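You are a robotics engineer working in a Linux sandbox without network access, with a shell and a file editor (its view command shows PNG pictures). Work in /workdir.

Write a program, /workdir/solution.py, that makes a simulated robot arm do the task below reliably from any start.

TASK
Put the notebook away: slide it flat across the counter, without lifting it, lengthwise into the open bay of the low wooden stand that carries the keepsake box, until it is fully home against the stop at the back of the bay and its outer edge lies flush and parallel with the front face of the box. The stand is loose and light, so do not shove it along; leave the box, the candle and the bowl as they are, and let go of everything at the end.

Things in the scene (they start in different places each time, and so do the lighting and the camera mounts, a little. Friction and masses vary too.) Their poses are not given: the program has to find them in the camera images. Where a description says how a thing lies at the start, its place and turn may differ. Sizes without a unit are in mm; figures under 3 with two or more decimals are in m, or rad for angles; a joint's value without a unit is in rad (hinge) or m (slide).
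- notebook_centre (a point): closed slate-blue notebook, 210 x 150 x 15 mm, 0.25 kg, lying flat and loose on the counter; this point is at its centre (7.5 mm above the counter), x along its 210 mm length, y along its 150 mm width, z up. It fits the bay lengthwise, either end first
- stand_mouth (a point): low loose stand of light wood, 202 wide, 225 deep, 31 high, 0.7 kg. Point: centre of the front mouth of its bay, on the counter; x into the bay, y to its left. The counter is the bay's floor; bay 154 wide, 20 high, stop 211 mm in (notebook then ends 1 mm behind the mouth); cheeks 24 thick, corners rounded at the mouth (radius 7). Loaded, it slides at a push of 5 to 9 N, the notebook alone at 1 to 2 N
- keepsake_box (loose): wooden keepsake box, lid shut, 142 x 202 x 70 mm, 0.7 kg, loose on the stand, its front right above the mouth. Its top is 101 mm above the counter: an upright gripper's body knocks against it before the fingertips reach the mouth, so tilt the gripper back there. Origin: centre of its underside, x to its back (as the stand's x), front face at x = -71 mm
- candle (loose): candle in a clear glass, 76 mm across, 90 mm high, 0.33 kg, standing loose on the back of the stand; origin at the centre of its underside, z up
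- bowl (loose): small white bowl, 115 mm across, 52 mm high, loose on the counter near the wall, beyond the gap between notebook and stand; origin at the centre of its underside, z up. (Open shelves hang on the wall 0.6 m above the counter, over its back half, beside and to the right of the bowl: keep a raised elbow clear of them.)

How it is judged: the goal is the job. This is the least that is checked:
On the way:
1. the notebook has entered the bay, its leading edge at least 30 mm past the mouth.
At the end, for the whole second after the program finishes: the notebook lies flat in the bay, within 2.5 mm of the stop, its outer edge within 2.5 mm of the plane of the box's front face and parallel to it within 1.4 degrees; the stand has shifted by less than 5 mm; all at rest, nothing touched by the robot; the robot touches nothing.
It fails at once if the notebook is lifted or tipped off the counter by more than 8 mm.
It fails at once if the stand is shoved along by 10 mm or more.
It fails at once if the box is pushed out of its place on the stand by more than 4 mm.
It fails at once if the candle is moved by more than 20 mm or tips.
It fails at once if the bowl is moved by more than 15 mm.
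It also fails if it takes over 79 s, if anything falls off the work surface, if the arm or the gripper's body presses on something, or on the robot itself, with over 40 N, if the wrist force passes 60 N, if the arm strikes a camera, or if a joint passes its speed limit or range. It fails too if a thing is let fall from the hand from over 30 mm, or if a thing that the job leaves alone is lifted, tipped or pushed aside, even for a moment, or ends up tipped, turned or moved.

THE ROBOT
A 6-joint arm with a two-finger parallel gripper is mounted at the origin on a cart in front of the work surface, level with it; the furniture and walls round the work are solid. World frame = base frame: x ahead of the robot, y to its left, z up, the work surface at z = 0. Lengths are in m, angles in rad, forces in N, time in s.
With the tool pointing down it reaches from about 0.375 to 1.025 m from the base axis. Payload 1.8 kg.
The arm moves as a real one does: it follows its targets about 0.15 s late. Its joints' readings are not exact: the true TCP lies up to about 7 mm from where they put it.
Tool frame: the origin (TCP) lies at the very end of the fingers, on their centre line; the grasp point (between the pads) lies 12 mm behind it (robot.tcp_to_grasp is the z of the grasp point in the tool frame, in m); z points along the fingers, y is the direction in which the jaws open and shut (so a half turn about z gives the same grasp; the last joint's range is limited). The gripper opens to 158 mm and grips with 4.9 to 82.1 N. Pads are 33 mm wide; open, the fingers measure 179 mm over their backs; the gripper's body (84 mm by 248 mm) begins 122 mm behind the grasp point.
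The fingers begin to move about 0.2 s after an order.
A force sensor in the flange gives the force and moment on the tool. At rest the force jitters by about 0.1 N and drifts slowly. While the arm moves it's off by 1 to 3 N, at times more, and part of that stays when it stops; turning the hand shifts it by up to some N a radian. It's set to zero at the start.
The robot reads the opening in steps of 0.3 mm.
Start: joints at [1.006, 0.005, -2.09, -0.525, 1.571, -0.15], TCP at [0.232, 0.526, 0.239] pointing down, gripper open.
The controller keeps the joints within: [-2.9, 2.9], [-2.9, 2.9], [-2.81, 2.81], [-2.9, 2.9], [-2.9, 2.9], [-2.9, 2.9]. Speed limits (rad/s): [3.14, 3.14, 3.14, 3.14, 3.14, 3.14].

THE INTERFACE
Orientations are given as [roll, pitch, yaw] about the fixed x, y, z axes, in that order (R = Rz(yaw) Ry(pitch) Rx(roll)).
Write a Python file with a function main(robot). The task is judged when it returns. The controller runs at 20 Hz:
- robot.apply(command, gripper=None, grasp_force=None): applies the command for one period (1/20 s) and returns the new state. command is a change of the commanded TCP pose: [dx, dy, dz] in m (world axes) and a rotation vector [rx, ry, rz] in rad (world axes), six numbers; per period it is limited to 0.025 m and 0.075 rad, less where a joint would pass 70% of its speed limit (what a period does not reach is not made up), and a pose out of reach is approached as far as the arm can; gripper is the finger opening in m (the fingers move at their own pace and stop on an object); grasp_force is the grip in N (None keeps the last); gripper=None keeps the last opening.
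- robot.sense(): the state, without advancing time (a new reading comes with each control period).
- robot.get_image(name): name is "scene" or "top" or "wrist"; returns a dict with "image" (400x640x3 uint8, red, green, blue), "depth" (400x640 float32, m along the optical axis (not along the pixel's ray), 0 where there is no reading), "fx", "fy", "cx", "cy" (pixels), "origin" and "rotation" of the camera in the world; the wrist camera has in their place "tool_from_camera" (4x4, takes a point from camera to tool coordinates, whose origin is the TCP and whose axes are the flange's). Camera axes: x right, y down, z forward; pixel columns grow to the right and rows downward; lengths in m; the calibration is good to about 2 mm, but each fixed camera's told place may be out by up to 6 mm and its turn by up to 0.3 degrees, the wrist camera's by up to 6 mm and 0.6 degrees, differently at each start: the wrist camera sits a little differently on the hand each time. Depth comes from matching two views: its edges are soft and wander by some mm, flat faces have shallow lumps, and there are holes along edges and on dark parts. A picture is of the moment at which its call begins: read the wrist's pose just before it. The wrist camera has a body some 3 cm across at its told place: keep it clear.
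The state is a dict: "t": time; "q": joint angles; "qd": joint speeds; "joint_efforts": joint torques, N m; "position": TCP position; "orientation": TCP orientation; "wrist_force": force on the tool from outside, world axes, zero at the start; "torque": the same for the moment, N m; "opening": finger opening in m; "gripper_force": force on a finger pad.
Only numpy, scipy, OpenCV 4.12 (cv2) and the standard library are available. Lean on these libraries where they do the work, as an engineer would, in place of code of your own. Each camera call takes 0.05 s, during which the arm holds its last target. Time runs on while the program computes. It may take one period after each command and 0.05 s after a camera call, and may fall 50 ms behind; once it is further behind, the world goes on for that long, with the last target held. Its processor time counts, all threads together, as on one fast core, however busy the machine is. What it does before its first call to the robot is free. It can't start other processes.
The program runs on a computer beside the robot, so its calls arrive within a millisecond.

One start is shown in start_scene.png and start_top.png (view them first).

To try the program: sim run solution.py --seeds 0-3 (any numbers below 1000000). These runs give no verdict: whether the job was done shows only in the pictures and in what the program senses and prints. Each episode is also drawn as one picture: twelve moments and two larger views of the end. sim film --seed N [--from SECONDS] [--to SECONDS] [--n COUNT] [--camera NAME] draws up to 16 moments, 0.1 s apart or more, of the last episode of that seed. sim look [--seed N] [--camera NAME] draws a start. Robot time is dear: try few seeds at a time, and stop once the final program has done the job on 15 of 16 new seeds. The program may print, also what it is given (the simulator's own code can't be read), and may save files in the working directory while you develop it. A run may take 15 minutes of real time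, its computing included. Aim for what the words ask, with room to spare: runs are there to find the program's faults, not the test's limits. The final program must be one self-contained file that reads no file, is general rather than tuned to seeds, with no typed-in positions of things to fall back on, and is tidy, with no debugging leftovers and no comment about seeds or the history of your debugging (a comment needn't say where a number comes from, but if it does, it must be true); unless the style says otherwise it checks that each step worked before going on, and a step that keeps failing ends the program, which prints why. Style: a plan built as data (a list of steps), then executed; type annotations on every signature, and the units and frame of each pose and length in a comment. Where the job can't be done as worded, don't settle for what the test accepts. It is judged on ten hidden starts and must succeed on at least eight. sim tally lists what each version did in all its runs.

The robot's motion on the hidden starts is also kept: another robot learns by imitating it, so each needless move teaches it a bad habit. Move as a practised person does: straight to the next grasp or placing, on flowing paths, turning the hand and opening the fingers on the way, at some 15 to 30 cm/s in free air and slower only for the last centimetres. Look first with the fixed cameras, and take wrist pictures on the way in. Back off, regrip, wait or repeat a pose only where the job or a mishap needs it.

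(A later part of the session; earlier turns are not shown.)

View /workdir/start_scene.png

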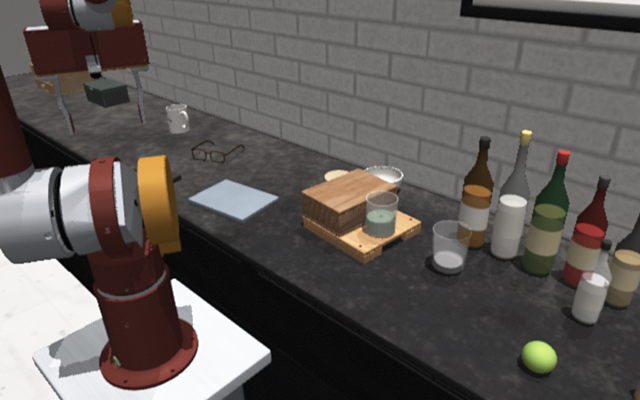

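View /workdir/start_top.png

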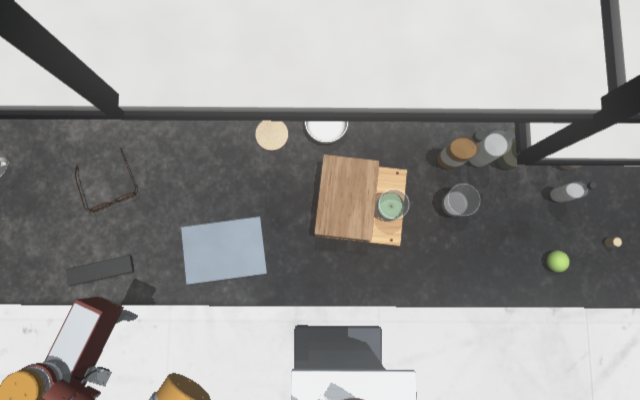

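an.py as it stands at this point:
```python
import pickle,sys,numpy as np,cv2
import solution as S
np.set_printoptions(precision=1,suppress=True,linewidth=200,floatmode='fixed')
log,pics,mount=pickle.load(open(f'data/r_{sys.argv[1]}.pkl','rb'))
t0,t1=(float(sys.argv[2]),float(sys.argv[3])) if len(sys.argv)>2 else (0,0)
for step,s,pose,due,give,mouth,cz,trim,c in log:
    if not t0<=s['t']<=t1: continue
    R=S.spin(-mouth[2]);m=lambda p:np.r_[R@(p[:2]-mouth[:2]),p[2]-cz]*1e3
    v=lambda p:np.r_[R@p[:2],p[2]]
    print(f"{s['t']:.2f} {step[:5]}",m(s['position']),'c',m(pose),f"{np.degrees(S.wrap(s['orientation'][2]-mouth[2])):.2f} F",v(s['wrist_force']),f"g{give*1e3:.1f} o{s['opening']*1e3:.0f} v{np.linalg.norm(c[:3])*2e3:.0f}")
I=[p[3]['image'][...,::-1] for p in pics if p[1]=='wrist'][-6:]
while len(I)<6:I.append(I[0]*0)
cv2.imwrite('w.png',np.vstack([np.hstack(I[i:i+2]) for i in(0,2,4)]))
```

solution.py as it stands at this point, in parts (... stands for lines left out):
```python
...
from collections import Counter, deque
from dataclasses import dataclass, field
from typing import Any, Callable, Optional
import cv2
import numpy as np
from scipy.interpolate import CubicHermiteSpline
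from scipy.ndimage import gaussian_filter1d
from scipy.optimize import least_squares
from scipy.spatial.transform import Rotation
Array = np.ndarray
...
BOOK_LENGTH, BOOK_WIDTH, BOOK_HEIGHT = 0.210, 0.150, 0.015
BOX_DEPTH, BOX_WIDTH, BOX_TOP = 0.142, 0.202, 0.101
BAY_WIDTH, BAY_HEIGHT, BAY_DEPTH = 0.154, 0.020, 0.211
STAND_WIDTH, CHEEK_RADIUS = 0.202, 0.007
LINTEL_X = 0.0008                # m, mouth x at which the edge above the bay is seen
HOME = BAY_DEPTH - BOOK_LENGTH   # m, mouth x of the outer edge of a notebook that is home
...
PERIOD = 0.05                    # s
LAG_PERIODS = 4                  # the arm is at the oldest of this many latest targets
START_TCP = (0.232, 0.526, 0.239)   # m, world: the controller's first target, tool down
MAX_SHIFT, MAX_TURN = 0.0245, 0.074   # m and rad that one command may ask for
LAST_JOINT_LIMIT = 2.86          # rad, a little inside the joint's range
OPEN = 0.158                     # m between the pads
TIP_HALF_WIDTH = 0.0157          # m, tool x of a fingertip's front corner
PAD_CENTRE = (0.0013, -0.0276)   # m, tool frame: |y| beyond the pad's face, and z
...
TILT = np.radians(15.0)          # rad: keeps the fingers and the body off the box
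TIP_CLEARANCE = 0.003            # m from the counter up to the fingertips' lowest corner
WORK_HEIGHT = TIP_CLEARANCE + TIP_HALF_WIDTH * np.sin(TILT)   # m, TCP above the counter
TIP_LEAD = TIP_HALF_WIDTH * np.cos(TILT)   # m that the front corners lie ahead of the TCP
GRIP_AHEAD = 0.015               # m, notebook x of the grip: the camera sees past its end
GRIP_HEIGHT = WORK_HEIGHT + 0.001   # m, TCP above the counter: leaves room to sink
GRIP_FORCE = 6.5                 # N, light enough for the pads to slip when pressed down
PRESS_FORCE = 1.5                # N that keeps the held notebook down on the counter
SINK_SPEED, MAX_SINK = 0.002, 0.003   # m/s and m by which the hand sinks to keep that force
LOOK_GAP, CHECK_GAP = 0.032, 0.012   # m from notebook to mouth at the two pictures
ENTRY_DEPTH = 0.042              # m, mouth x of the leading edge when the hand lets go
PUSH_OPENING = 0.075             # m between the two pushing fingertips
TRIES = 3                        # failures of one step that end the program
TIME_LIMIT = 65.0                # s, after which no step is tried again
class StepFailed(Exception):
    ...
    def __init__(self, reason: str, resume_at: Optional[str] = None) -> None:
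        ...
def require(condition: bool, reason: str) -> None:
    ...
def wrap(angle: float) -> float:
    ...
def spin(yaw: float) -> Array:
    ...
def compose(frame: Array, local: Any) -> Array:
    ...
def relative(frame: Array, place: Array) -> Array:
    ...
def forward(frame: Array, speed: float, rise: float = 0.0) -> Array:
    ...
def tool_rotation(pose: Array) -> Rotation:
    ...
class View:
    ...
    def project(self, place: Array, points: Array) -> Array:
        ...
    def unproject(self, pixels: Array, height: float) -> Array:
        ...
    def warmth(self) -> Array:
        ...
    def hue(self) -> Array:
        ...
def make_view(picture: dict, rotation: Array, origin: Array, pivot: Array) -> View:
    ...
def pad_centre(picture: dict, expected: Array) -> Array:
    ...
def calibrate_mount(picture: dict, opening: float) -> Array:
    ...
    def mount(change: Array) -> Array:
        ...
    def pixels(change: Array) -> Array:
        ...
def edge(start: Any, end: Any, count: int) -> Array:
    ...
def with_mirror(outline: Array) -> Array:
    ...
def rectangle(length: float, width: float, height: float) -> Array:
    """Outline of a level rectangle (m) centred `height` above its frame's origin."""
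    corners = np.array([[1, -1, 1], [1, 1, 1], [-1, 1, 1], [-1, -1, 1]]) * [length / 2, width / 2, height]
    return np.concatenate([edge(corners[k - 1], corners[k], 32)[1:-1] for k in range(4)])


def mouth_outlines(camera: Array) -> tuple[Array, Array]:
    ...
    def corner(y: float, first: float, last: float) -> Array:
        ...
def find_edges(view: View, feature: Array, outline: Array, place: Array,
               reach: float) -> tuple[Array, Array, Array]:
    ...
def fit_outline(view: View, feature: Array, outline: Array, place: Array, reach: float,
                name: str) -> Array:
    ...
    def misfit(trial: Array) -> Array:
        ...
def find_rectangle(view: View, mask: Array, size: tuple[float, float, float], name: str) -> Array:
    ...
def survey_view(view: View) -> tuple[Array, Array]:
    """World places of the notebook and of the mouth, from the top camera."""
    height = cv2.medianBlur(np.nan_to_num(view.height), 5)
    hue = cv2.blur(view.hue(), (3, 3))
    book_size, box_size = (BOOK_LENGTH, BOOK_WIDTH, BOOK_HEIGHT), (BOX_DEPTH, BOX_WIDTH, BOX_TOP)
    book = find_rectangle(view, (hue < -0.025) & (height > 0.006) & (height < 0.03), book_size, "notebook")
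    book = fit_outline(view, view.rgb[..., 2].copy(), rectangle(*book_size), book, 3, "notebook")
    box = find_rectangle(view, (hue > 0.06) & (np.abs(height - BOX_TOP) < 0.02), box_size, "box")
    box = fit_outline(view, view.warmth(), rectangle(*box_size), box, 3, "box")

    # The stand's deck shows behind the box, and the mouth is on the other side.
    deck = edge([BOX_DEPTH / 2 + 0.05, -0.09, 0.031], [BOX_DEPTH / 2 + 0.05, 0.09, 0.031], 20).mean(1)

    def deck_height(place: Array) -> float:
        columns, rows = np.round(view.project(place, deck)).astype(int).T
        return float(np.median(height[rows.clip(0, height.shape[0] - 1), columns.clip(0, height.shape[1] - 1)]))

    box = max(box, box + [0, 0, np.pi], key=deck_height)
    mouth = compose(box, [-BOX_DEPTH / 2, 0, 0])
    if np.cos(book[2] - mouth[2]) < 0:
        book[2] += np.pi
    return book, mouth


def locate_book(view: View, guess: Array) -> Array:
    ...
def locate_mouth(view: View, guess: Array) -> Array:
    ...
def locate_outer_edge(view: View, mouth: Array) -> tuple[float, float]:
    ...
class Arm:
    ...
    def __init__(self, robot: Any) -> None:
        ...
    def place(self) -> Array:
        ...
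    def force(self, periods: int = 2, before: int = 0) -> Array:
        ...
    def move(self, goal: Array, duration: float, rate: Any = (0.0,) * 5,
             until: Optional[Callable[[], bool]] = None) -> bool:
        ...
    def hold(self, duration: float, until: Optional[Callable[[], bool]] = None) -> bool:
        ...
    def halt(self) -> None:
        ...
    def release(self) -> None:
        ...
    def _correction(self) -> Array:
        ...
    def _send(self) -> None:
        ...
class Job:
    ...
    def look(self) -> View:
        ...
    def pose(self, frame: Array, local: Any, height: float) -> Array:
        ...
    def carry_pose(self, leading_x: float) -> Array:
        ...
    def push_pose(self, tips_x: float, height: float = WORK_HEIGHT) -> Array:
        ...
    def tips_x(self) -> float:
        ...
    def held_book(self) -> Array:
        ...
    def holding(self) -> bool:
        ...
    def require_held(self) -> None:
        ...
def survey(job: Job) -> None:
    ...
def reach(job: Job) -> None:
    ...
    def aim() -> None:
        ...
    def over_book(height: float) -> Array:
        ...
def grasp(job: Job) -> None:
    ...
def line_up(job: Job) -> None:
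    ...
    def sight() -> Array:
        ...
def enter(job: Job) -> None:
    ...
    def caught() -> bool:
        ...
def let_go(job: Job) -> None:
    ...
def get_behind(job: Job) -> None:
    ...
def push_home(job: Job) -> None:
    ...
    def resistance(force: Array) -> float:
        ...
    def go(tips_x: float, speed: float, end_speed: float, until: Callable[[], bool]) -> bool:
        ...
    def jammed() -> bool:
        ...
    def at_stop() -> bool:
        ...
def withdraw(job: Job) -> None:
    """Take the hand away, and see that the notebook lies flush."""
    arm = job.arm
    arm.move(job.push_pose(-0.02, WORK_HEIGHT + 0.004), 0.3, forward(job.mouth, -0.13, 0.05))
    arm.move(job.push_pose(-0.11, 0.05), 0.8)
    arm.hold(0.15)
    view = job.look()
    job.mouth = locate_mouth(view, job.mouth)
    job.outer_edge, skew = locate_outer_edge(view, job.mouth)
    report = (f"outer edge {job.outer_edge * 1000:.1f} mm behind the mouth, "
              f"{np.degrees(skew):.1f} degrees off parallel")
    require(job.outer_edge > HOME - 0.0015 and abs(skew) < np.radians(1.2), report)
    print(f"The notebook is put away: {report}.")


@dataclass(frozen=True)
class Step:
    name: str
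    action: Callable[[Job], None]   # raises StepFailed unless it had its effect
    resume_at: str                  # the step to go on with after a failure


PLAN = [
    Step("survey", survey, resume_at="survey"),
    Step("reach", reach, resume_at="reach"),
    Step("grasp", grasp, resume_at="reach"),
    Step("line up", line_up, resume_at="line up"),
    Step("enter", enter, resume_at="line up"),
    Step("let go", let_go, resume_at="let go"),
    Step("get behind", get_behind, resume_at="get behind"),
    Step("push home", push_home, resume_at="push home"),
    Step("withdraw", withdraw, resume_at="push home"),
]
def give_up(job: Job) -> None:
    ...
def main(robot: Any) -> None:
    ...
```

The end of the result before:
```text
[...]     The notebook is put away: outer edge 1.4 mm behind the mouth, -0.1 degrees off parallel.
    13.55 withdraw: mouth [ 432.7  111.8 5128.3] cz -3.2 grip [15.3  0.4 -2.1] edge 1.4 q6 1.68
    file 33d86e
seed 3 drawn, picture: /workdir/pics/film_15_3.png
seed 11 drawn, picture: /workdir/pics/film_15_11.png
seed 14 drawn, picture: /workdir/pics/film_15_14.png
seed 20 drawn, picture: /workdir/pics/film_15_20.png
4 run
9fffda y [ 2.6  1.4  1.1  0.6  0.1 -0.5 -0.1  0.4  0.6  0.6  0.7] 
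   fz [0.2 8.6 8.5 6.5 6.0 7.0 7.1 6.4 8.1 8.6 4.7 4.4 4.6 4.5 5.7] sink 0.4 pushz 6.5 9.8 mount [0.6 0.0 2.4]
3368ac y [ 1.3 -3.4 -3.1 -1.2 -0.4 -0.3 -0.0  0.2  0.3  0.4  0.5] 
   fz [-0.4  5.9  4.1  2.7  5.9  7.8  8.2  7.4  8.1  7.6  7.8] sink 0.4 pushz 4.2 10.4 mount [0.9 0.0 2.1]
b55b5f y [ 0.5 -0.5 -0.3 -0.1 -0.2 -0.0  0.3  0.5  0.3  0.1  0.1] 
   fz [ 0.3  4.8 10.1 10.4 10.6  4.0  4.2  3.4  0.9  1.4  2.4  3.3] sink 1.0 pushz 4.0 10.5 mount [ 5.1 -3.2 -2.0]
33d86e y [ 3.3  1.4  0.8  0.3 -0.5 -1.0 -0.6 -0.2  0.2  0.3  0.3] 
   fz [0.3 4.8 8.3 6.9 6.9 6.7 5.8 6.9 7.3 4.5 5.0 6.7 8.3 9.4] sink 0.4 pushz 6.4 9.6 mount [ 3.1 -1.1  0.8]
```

```bash
cd /workdir; python3 an.py b55b5f 9.0 12.5 | awk 'NR<22||NR>55'; cp w.png w1.png;python3 an.py 33d86e 9.2 12.6| awk 'NR<22||NR>55'; python3 -c "
import cv2,numpy as np
a=[cv2.imread(f)[800:920,800:1140] for f in('w1.png','w.png')]+[cv2.imread(f)[940:1060,200:540] for f in('w1.png','w.png')]
cv2.imwrite('z.png',cv2.resize(np.vstack(a),None,fx=4,fy=4,interpolation=cv2.INTER_CUBIC))"
```

View /workdir/z.png

```text
9.00 get b [-199.7   -1.8   15.3] c [-200.0    0.0   11.3] 0.04 F [-5.4 -0.2 -0.5] g0.0 o75 v4
9.05 get b [-200.1   -0.9   13.7] c [-198.7    0.0    9.9] 0.00 F [-5.1 -1.2 -0.1] g0.0 o75 v4
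9.10 get b [-200.6   -0.2   12.4] c [-197.2    0.0    8.9] -0.03 F [-4.3 -0.5 -0.9] g0.0 o75 v4
9.15 get b [-201.3    0.5   11.6] c [-195.5    0.0    8.3] -0.05 F [-4.8 -0.4 -0.7] g0.0 o75 v4
9.20 get b [-201.6    1.1   11.2] c [-193.5    0.0    8.1] -0.02 F [-5.4  0.2  0.4] g0.0 o75 v4
9.25 push  [-201.0    0.4   10.5] c [-191.5    0.0    8.0] 0.10 F [-5.0 -0.6 -0.1] g0.0 o75 v4
9.30 push  [-199.3   -0.9    9.2] c [-189.3    0.0    7.9] 0.21 F [-6.2 -1.6 -0.2] g0.0 o75 v4
9.35 push  [-196.7   -1.6    8.0] c [-187.1    0.0    7.7] 0.24 F [-6.3 -1.1 -1.0] g0.0 o75 v4
9.40 push  [-193.8   -2.0    6.8] c [-184.8    0.0    7.5] 0.23 F [-6.2 -0.7 -0.9] g0.0 o75 v5
9.45 push  [-191.1   -2.3    5.7] c [-182.4    0.0    7.3] 0.22 F [-6.0 -0.7 -0.1] g0.0 o75 v5
9.50 push  [-188.3   -2.6    4.7] c [-180.0   -0.0    7.1] 0.20 F [-6.0  0.1 -1.8] g0.0 o75 v5
9.55 push  [-185.1   -2.6    4.0] c [-177.5   -0.0    7.1] 0.18 F [-5.5 -0.8 -1.5] g0.0 o75 v5
9.60 push  [-182.2   -2.3    4.1] c [-174.8   -0.0    7.1] 0.14 F [-5.8 -1.1 -0.7] g0.0 o75 v6
9.65 push  [-180.6   -2.1    4.4] c [-171.5   -0.0    7.1] 0.09 F [-8.0 -0.5 -2.0] g0.0 o75 v7
9.70 push  [-177.9   -1.7    5.0] c [-167.6    0.0    7.1] 0.10 F [-6.2 -0.7 -1.8] g0.0 o75 v8
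9.75 push  [-174.6   -1.2    5.4] c [-163.4   -0.0    7.1] 0.06 F [-7.6 -1.8 -1.6] g0.0 o75 v9
9.80 push  [-170.8   -0.8    5.8] c [-158.7    0.0    7.1] 0.04 F [-5.8 -0.9 -1.4] g0.0 o75 v9
9.85 push  [-166.8   -0.6    6.1] c [-153.7    0.0    7.1] 0.03 F [-6.2 -1.1 -0.5] g0.0 o75 v10
9.90 push  [-162.5   -0.6    6.3] c [-148.4    0.0    7.1] 0.02 F [-5.9 -1.2 -1.5] g0.0 o75 v11
9.95 push  [-157.6   -0.4    6.4] c [-142.7   -0.0    7.1] 0.01 F [-6.2 -1.7 -0.5] g0.0 o75 v11
10.00 push  [-152.4   -0.3    6.5] c [-136.8   -0.0    7.1] 0.00 F [-7.6 -0.8 -1.9] g0.0 o75 v12
11.80 push  [-15.9  -0.3   6.6] c [-14.6  -0.0   7.1] 0.01 F [-7.7 -0.4  1.8] g0.0 o75 v1
11.85 push  [-15.5  -0.3   6.6] c [-14.2  -0.0   7.1] 0.01 F [-7.5 -1.0  1.9] g0.0 o75 v1
11.90 push  [-15.1  -0.3   6.6] c [-13.9  -0.0   7.1] 0.01 F [-7.8 -0.6  1.8] g0.0 o75 v1
11.95 push  [-14.8  -0.3   6.6] c [-13.5  -0.0   7.1] 0.00 F [-8.2 -0.5  2.3] g0.0 o75 v1
12.00 push  [-14.8  -0.3   6.6] c [-13.2  -0.0   7.1] 0.01 F [-8.7 -0.5  2.4] g0.0 o75 v1
12.05 push  [-14.8  -0.3   6.6] c [-12.8  -0.0   7.1] 0.01 F [-9.5 -0.5  2.1] g0.0 o75 v1
12.10 push  [-14.7  -0.3   6.7] c [-12.4   0.0   7.1] 0.01 F [-9.8 -1.3  2.4] g0.0 o75 v1
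12.15 withd [-14.7  -0.3   6.7] c [-15.3  -0.3   6.6] 0.02 F [-10.2  -0.6   2.5] g0.0 o75 v6
12.20 withd [-14.7  -0.3   6.7] c [-17.1  -0.2   6.7] 0.01 F [-10.4  -0.6   2.5] g0.0 o75 v4
12.25 withd [-14.7  -0.3   6.7] c [-20.1  -0.1   7.0] 0.02 F [-10.5  -0.7   2.2] g0.0 o75 v6
12.30 withd [-14.6  -0.2   6.7] c [-24.1  -0.1   7.7] -0.11 F [-9.7  0.4  0.6] g0.0 o75 v8
12.35 withd [-14.8  -0.3   6.8] c [-29.1  -0.0   9.0] -0.24 F [-6.8  1.2 -0.8] g0.0 o75 v10
12.40 withd [-15.8  -0.9   6.8] c [-35.2   0.0  11.1] -0.35 F [-3.2 -0.1 -0.3] g0.0 o75 v13
12.45 withd [-19.7  -1.6   6.7] c [-41.9  -0.0  13.7] -0.32 F [-4.1 -1.4 -0.7] g0.0 o75 v14
12.50 withd [-25.3  -1.9   7.6] c [-49.0   0.0  16.6] -0.25 F [-3.3 -1.2 -1.4] g0.0 o75 v15
9.20 get b [-200.9   -1.5   15.5] c [-200.6   -0.0   11.3] -0.01 F [-1.1  1.1 -0.3] g0.0 o75 v4
9.25 get b [-200.9   -1.3   13.4] c [-199.3    0.0    9.9] -0.03 F [-0.8  0.4 -0.3] g0.0 o75 v4
9.30 get b [-201.0   -0.6   11.8] c [-197.8   -0.0    8.9] -0.05 F [-1.1 -0.0 -0.1] g0.0 o75 v4
9.35 get b [-201.3    0.2   10.8] c [-196.1    0.0    8.3] -0.02 F [-1.4  0.5 -0.8] g0.0 o75 v4
9.40 get b [-201.5    1.1   10.0] c [-194.1   -0.0    8.1] 0.12 F [-1.3 -0.3 -0.8] g0.0 o75 v4
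9.45 push  [-200.7    2.0    9.6] c [-192.1    0.0    8.0] 0.17 F [-1.3  1.0 -0.3] g0.0 o75 v4
9.50 push  [-198.8    2.2    9.2] c [-190.0   -0.0    7.9] 0.17 F [-1.2  0.8  0.3] g0.0 o75 v4
9.55 push  [-196.8    1.6    8.6] c [-187.7   -0.0    7.7] 0.19 F [-1.2  0.7  0.0] g0.0 o75 v4
9.60 push  [-194.4    1.0    8.2] c [-185.4   -0.0    7.5] 0.18 F [-1.9 -0.2 -0.1] g0.0 o75 v5
9.65 push  [-191.9    0.7    7.9] c [-183.1   -0.0    7.3] 0.14 F [-0.9  0.7 -0.1] g0.0 o75 v5
9.70 push  [-189.3    0.6    7.6] c [-180.6    0.0    7.1] 0.11 F [-1.0  0.7 -0.1] g0.0 o75 v5
9.75 push  [-186.7    0.4    7.3] c [-178.1    0.0    7.1] 0.08 F [-1.1  0.6 -0.4] g0.0 o75 v5
9.80 push  [-184.1    0.3    7.0] c [-175.4    0.0    7.1] 0.05 F [-1.1  0.8 -0.4] g0.0 o75 v5
9.85 push  [-181.7    0.1    6.7] c [-172.3    0.0    7.1] 0.03 F [-1.5  1.0 -0.3] g0.0 o75 v6
9.90 push  [-179.6    0.4    6.8] c [-168.9    0.0    7.1] 0.04 F [-3.3  0.2 -0.8] g0.0 o75 v7
9.95 push  [-176.0    0.3    6.8] c [-165.1    0.0    7.1] 0.02 F [-1.8  0.4 -0.9] g0.0 o75 v8
10.00 push  [-172.3    0.2    6.7] c [-160.9    0.0    7.1] 0.01 F [-1.8  0.7  0.3] g0.0 o75 v8
10.05 push  [-168.9    0.2    6.7] c [-156.4   -0.0    7.1] 0.01 F [-2.4  0.8 -0.3] g0.0 o75 v9
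10.10 push  [-164.7    0.3    6.8] c [-151.6   -0.0    7.1] 0.01 F [-1.7  1.4  0.5] g0.0 o75 v10
10.15 push  [-160.1    0.2    6.7] c [-146.6    0.0    7.1] -0.00 F [-1.8  0.7  0.5] g0.0 o75 v10
10.20 push  [-155.7    0.2    6.7] c [-141.3    0.0    7.1] -0.00 F [-3.7  0.7 -0.4] g0.0 o75 v11
12.00 push  [-16.4  -0.1   6.6] c [-15.0   0.0   7.1] 0.02 F [-2.0  0.6 -0.3] g0.0 o75 v1
12.05 push  [-16.0  -0.1   6.6] c [-14.6   0.0   7.1] 0.01 F [-2.4  0.7 -0.3] g0.0 o75 v1
12.10 push  [-15.7  -0.1   6.6] c [-14.2  -0.0   7.1] 0.01 F [-2.0  0.4 -0.3] g0.0 o75 v1
12.15 push  [-15.3  -0.1   6.6] c [-13.9  -0.0   7.1] 0.01 F [-2.2  0.5 -0.1] g0.0 o75 v1
12.20 push  [-15.2  -0.1   6.5] c [-13.5  -0.0   7.1] 0.01 F [-2.6  0.3  0.3] g0.0 o75 v1
12.25 push  [-15.1  -0.1   6.5] c [-13.2  -0.0   7.1] 0.02 F [-3.6 -0.1  1.0] g0.0 o75 v1
12.30 push  [-15.1  -0.1   6.5] c [-12.8  -0.0   7.1] 0.02 F [-4.4 -0.1  2.3] g0.0 o75 v1
12.35 withd [-15.0  -0.1   6.4] c [-15.7  -0.1   6.5] 0.03 F [-5.3 -0.9  3.2] g0.0 o75 v6
12.40 withd [-15.0  -0.0   6.4] c [-17.4  -0.1   6.5] 0.03 F [-5.7 -1.3  3.7] g0.0 o75 v3
12.45 withd [-15.0  -0.0   6.3] c [-20.3  -0.0   6.9] 0.03 F [-5.3 -0.9  4.0] g0.0 o75 v6
12.50 withd [-15.1  -0.0   6.3] c [-24.2  -0.0   7.6] -0.15 F [-2.6  0.5  0.7] g0.0 o75 v8
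12.55 withd [-15.7  -0.1   6.5] c [-29.2  -0.0   9.0] -0.33 F [ 0.4  1.4 -1.0] g0.0 o75 v10
12.60 withd [-18.5  -0.6   6.1] c [-35.2   0.0  11.1] -0.38 F [0.5 1.3 0.0] g0.0 o75 v13
```

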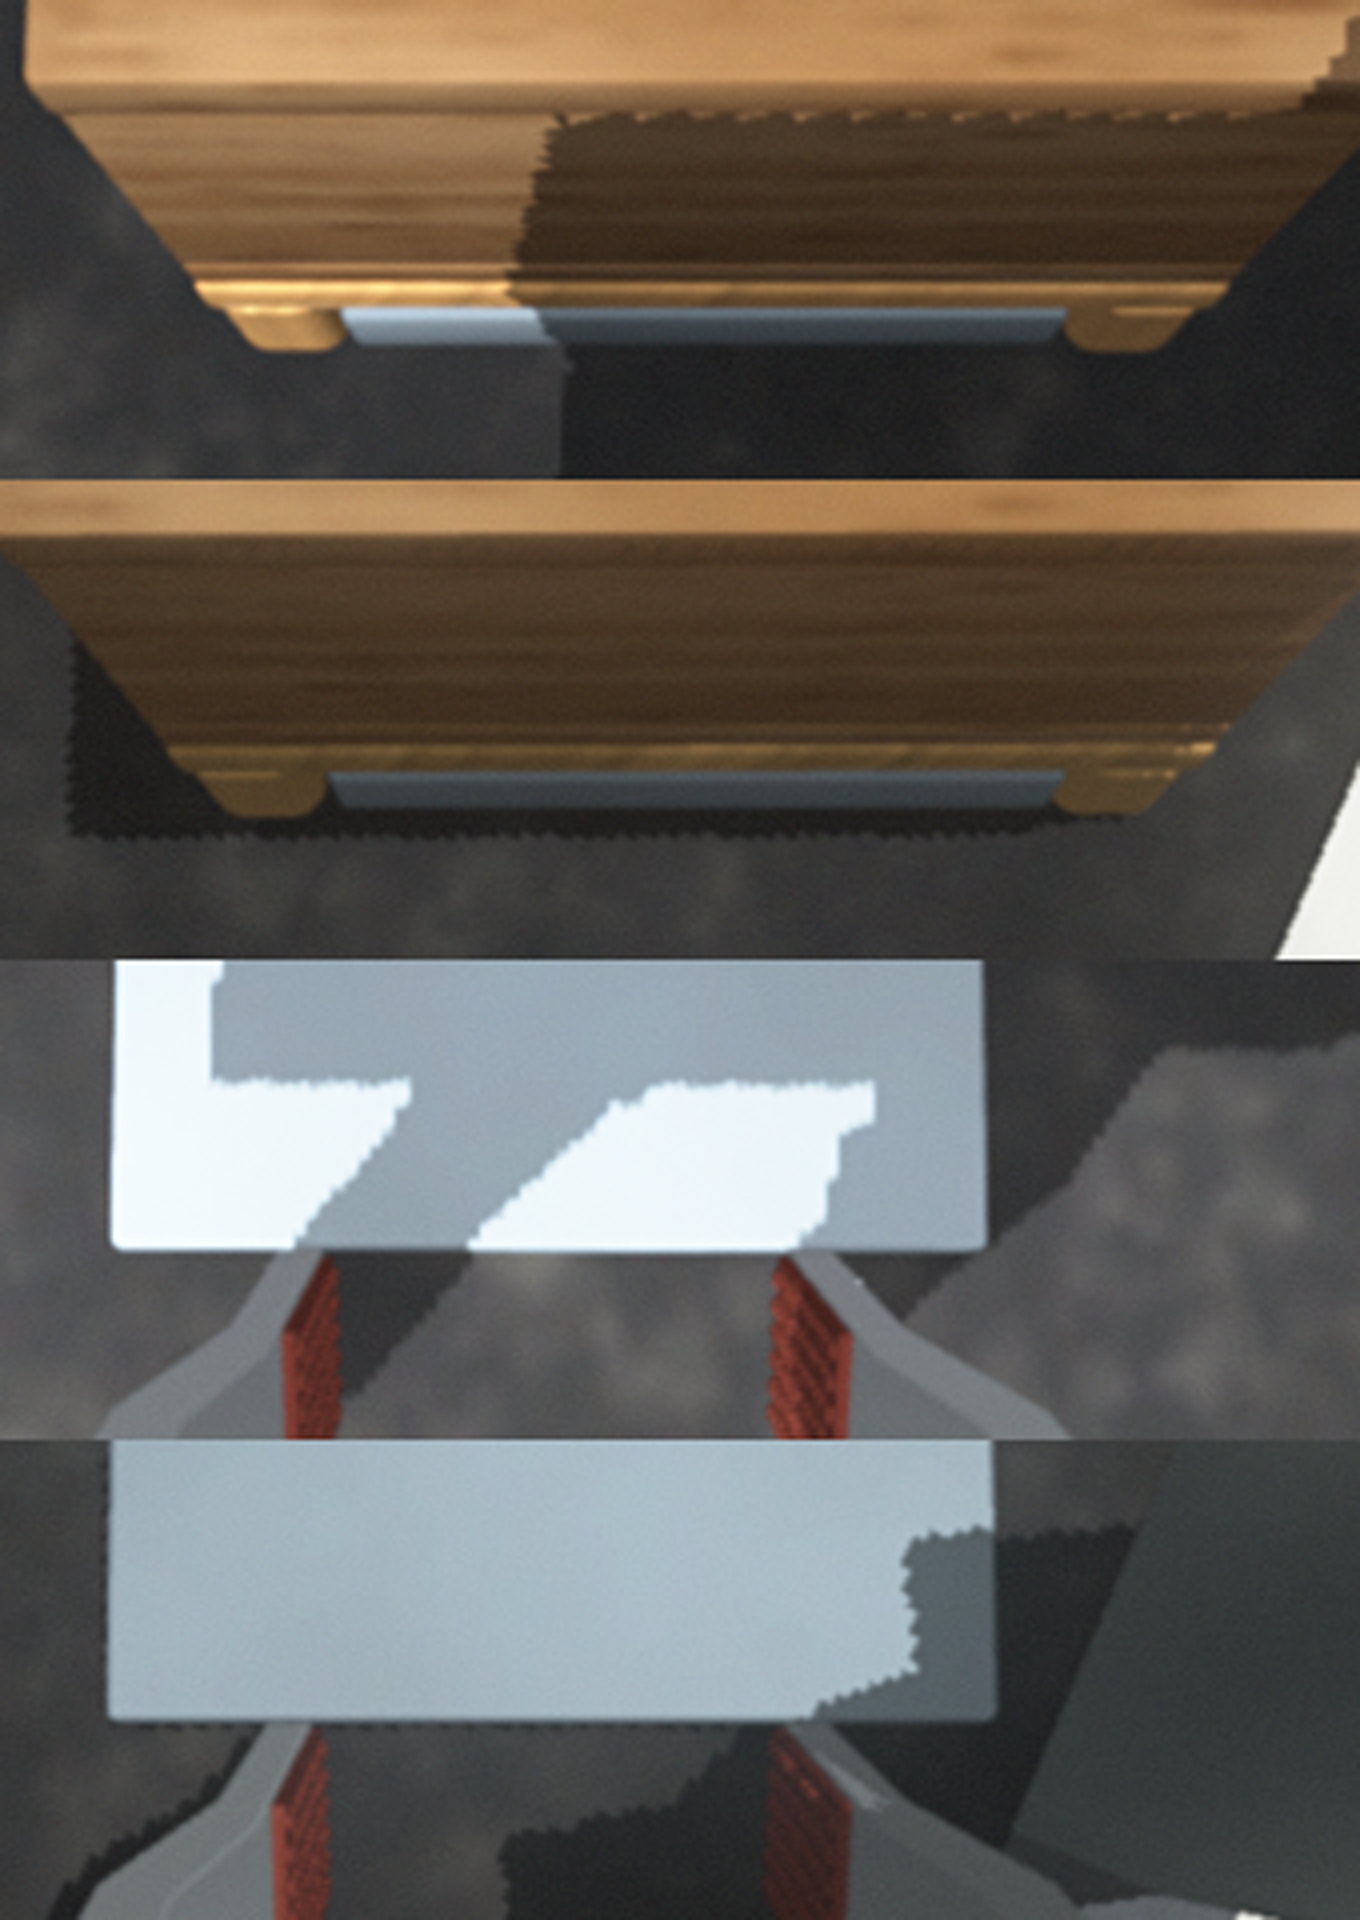

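```bash
cd /workdir; python3 - <<'E'
s=open('solution.py').read()
def rep(a,b):
    global s
    assert s.count(a)==1,a
    s=s.replace(a,b)
rep('''    book = find_rectangle(view, (hue < -0.025) & (height > 0.006) & (height < 0.03), book_size, "notebook")
''','''    blue = (hue < -0.025) | (view.rgb[..., 2] > 245)   # or burnt out by the light
    book = find_rectangle(view, blue & (height > 0.006) & (height < 0.03), book_size, "notebook")
''')
rep('''    corners = np.array([[1, -1, 1], [1, 1, 1], [-1, 1, 1], [-1, -1, 1]]) * [length / 2, width / 2, height]
''','''    signs = np.array([[1, -1, 1], [1, 1, 1], [-1, 1, 1], [-1, -1, 1]])
    corners = signs * [length / 2, width / 2, height]
''')
rep('''        columns, rows = np.round(view.project(place, deck)).astype(int).T
        return float(np.median(height[rows.clip(0, height.shape[0] - 1), columns.clip(0, height.shape[1] - 1)]))
''','''        pixels = view.project(place, deck).astype(np.float32)[None]
        return float(np.median(cv2.remap(height, pixels, None, cv2.INTER_NEAREST)))
''')
open('solution.py','w').write(s)
E
cat > t2.py <<'E'
import pickle,glob,numpy as np
import solution as S
from scipy.spatial.transform import Rotation as Rot
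np.set_printoptions(precision=2,suppress=True,linewidth=200)
rng=np.random.default_rng(0)
for f in glob.glob('data/r_*.pkl'):
    log,pics,mount=pickle.load(open(f,'rb'))
    def V(k):
        _,_,s,im=pics[k];R=Rot.from_euler('xyz',s['orientation']).as_matrix()
        return S.make_view(im,R@mount[:3,:3],s['position']+R@mount[:3,3],s['position'])
    p=pics[0][3];b,m=S.survey_view(S.make_view(p,Rot.from_euler('xyz',p['rotation']).as_matrix(),p['origin'],p['origin']))
    out=[]
    for k,fn,g,e in((1,S.locate_book,b,[.018,.018,.05]),(3,S.locate_mouth,log[-1][5],[.011,.011,.035])):
        v=V(k);ref=fn(v,g);bad=fail=0
        for i in range(25):
            try:
                r=fn(v,ref+rng.uniform(-1,1,3)*e); bad+=np.any(abs(r-ref)>[.0007,.0007,.005])
            except S.StepFailed: fail+=1
        out+=[(ref-g)*1e3,int(bad),fail]
    print(f,*out)
E
python3 t2.py
cat solution.py > inj.py; cat >> inj.py <<'E'

def _inj(st):
    n=[0]
    def f(job):
        global HOME
        n[0]+=1
        if st.name=='push home' and n[0]==1:
            HOME-=0.008
            try: st.action(job)
            finally: HOME+=0.008
            return
        st.action(job)
        if n[0]==1 and st.name in('grasp','enter','get behind'): raise StepFailed('injected')
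    return Step(st.name,f,st.resume_at)
PLAN[:]=[_inj(s) for s in PLAN]
E
cat wrap.txt >> inj.py; sim run inj.py --seeds 1
```

```text
data/r_3368ac.pkl [-0.53  2.53 -7.8 ] 0 0 [ 0.16  0.26 -1.63] 0 0
data/r_b55b5f.pkl [  1.35  -0.12 -10.08] 0 0 [-0.13  0.39 -3.14] 0 0
data/r_9fffda.pkl [-6.22  1.5  -7.13] 0 0 [-0.07  0.14  0.26] 0 0
data/r_33d86e.pkl [-0.92 -8.24 -9.61] 0 0 [-0.21  0.04  0.45] 0 0
data/r_0184aa.pkl [ 1.81 -1.89 -3.19] 0 0 [-0.03  0.2  -0.08] 0 0
data/r_3f452d.pkl [-8.33 -0.93 -2.35] 0 0 [-0.05 -0.11 -0.15] 0 0
seed 1: ran (26.6 s)
  peaks (forces smoothed over 0.04 s; joint_speed as a share of its limit): {'wrist_N': 11.82, 'joint_speed': 0.38}
  printed:
    0.00 survey: mouth [ 544.1   77.4 5172. ] cz 0.0 grip [0. 0. 0.] edge 0.0 q6 -0.15
    4.00 reach: mouth [ 545.4   74.5 5172. ] cz -3.8 grip [0. 0. 0.] edge 0.0 q6 2.08
    4.30 grasp: mouth [ 545.4   74.5 5172. ] cz -3.8 grip [14.8  0.   0. ] edge 0.0 q6 2.08
    Step 'grasp' failed: injected.
    6.60 reach: mouth [ 545.4   74.5 5172. ] cz -3.7 grip [14.8  0.   0. ] edge 0.0 q6 2.08
    6.90 grasp: mouth [ 545.4   74.5 5172. ] cz -3.7 grip [14.9  0.   0. ] edge 0.0 q6 2.08
    9.10 line up: mouth [ 543.7   74.8 5167.8] cz -2.7 grip [15.4 -0.   1.5] edge 0.0 q6 1.42
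    10.30 enter: mouth [ 543.7   74.8 5167.8] cz -2.7 grip [15.4 -0.   1.5] edge 0.0 q6 1.32
    Step 'enter' failed: injected.
    12.75 line up: mouth [ 543.6   74.8 5167.5] cz -2.7 grip [15.7  0.   1.3] edge 0.0 q6 1.43
    13.95 enter: mouth [ 543.6   74.8 5167.5] cz -2.7 grip [15.7  0.   1.3] edge 0.0 q6 1.32
    14.20 let go: mouth [ 543.6   74.8 5167.5] cz -2.7 grip [15.7  0.   1.3] edge -167.9 q6 1.31
    15.85 get behind: mouth [ 543.6   74.8 5167.5] cz -2.7 grip [15.7  0.   1.3] edge -167.9 q6 1.61
    Step 'get behind' failed: injected.
    17.50 get behind: mouth [ 543.6   74.8 5167.5] cz -2.7 grip [15.7  0.   1.3] edge -167.9 q6 1.61
    20.60 push home: mouth [ 543.6   74.6 5168. ] cz -2.7 grip [15.7  0.   1.3] edge -4.8 q6 1.26
    21.85 withdraw: mouth [ 543.7   74.6 5167.6] cz -3.0 grip [15.7  0.   1.3] edge -3.4 q6 1.46
    Step 'withdraw' failed: outer edge -3.4 mm behind the mouth, 0.0 degrees off parallel.
    23.95 push home: mouth [ 543.7   74.6 5167.6] cz -3.0 grip [15.7  0.   1.3] edge 1.0 q6 1.24
    The notebook is put away: outer edge 1.7 mm behind the mouth, -0.0 degrees off parallel.
    25.20 withdraw: mouth [ 543.8   74.6 5166.9] cz -3.0 grip [15.7  0.   1.3] edge 1.7 q6 1.46
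    file e6787b
seed 1 drawn, picture: /workdir/pics/film_16_1.png
1 run
```

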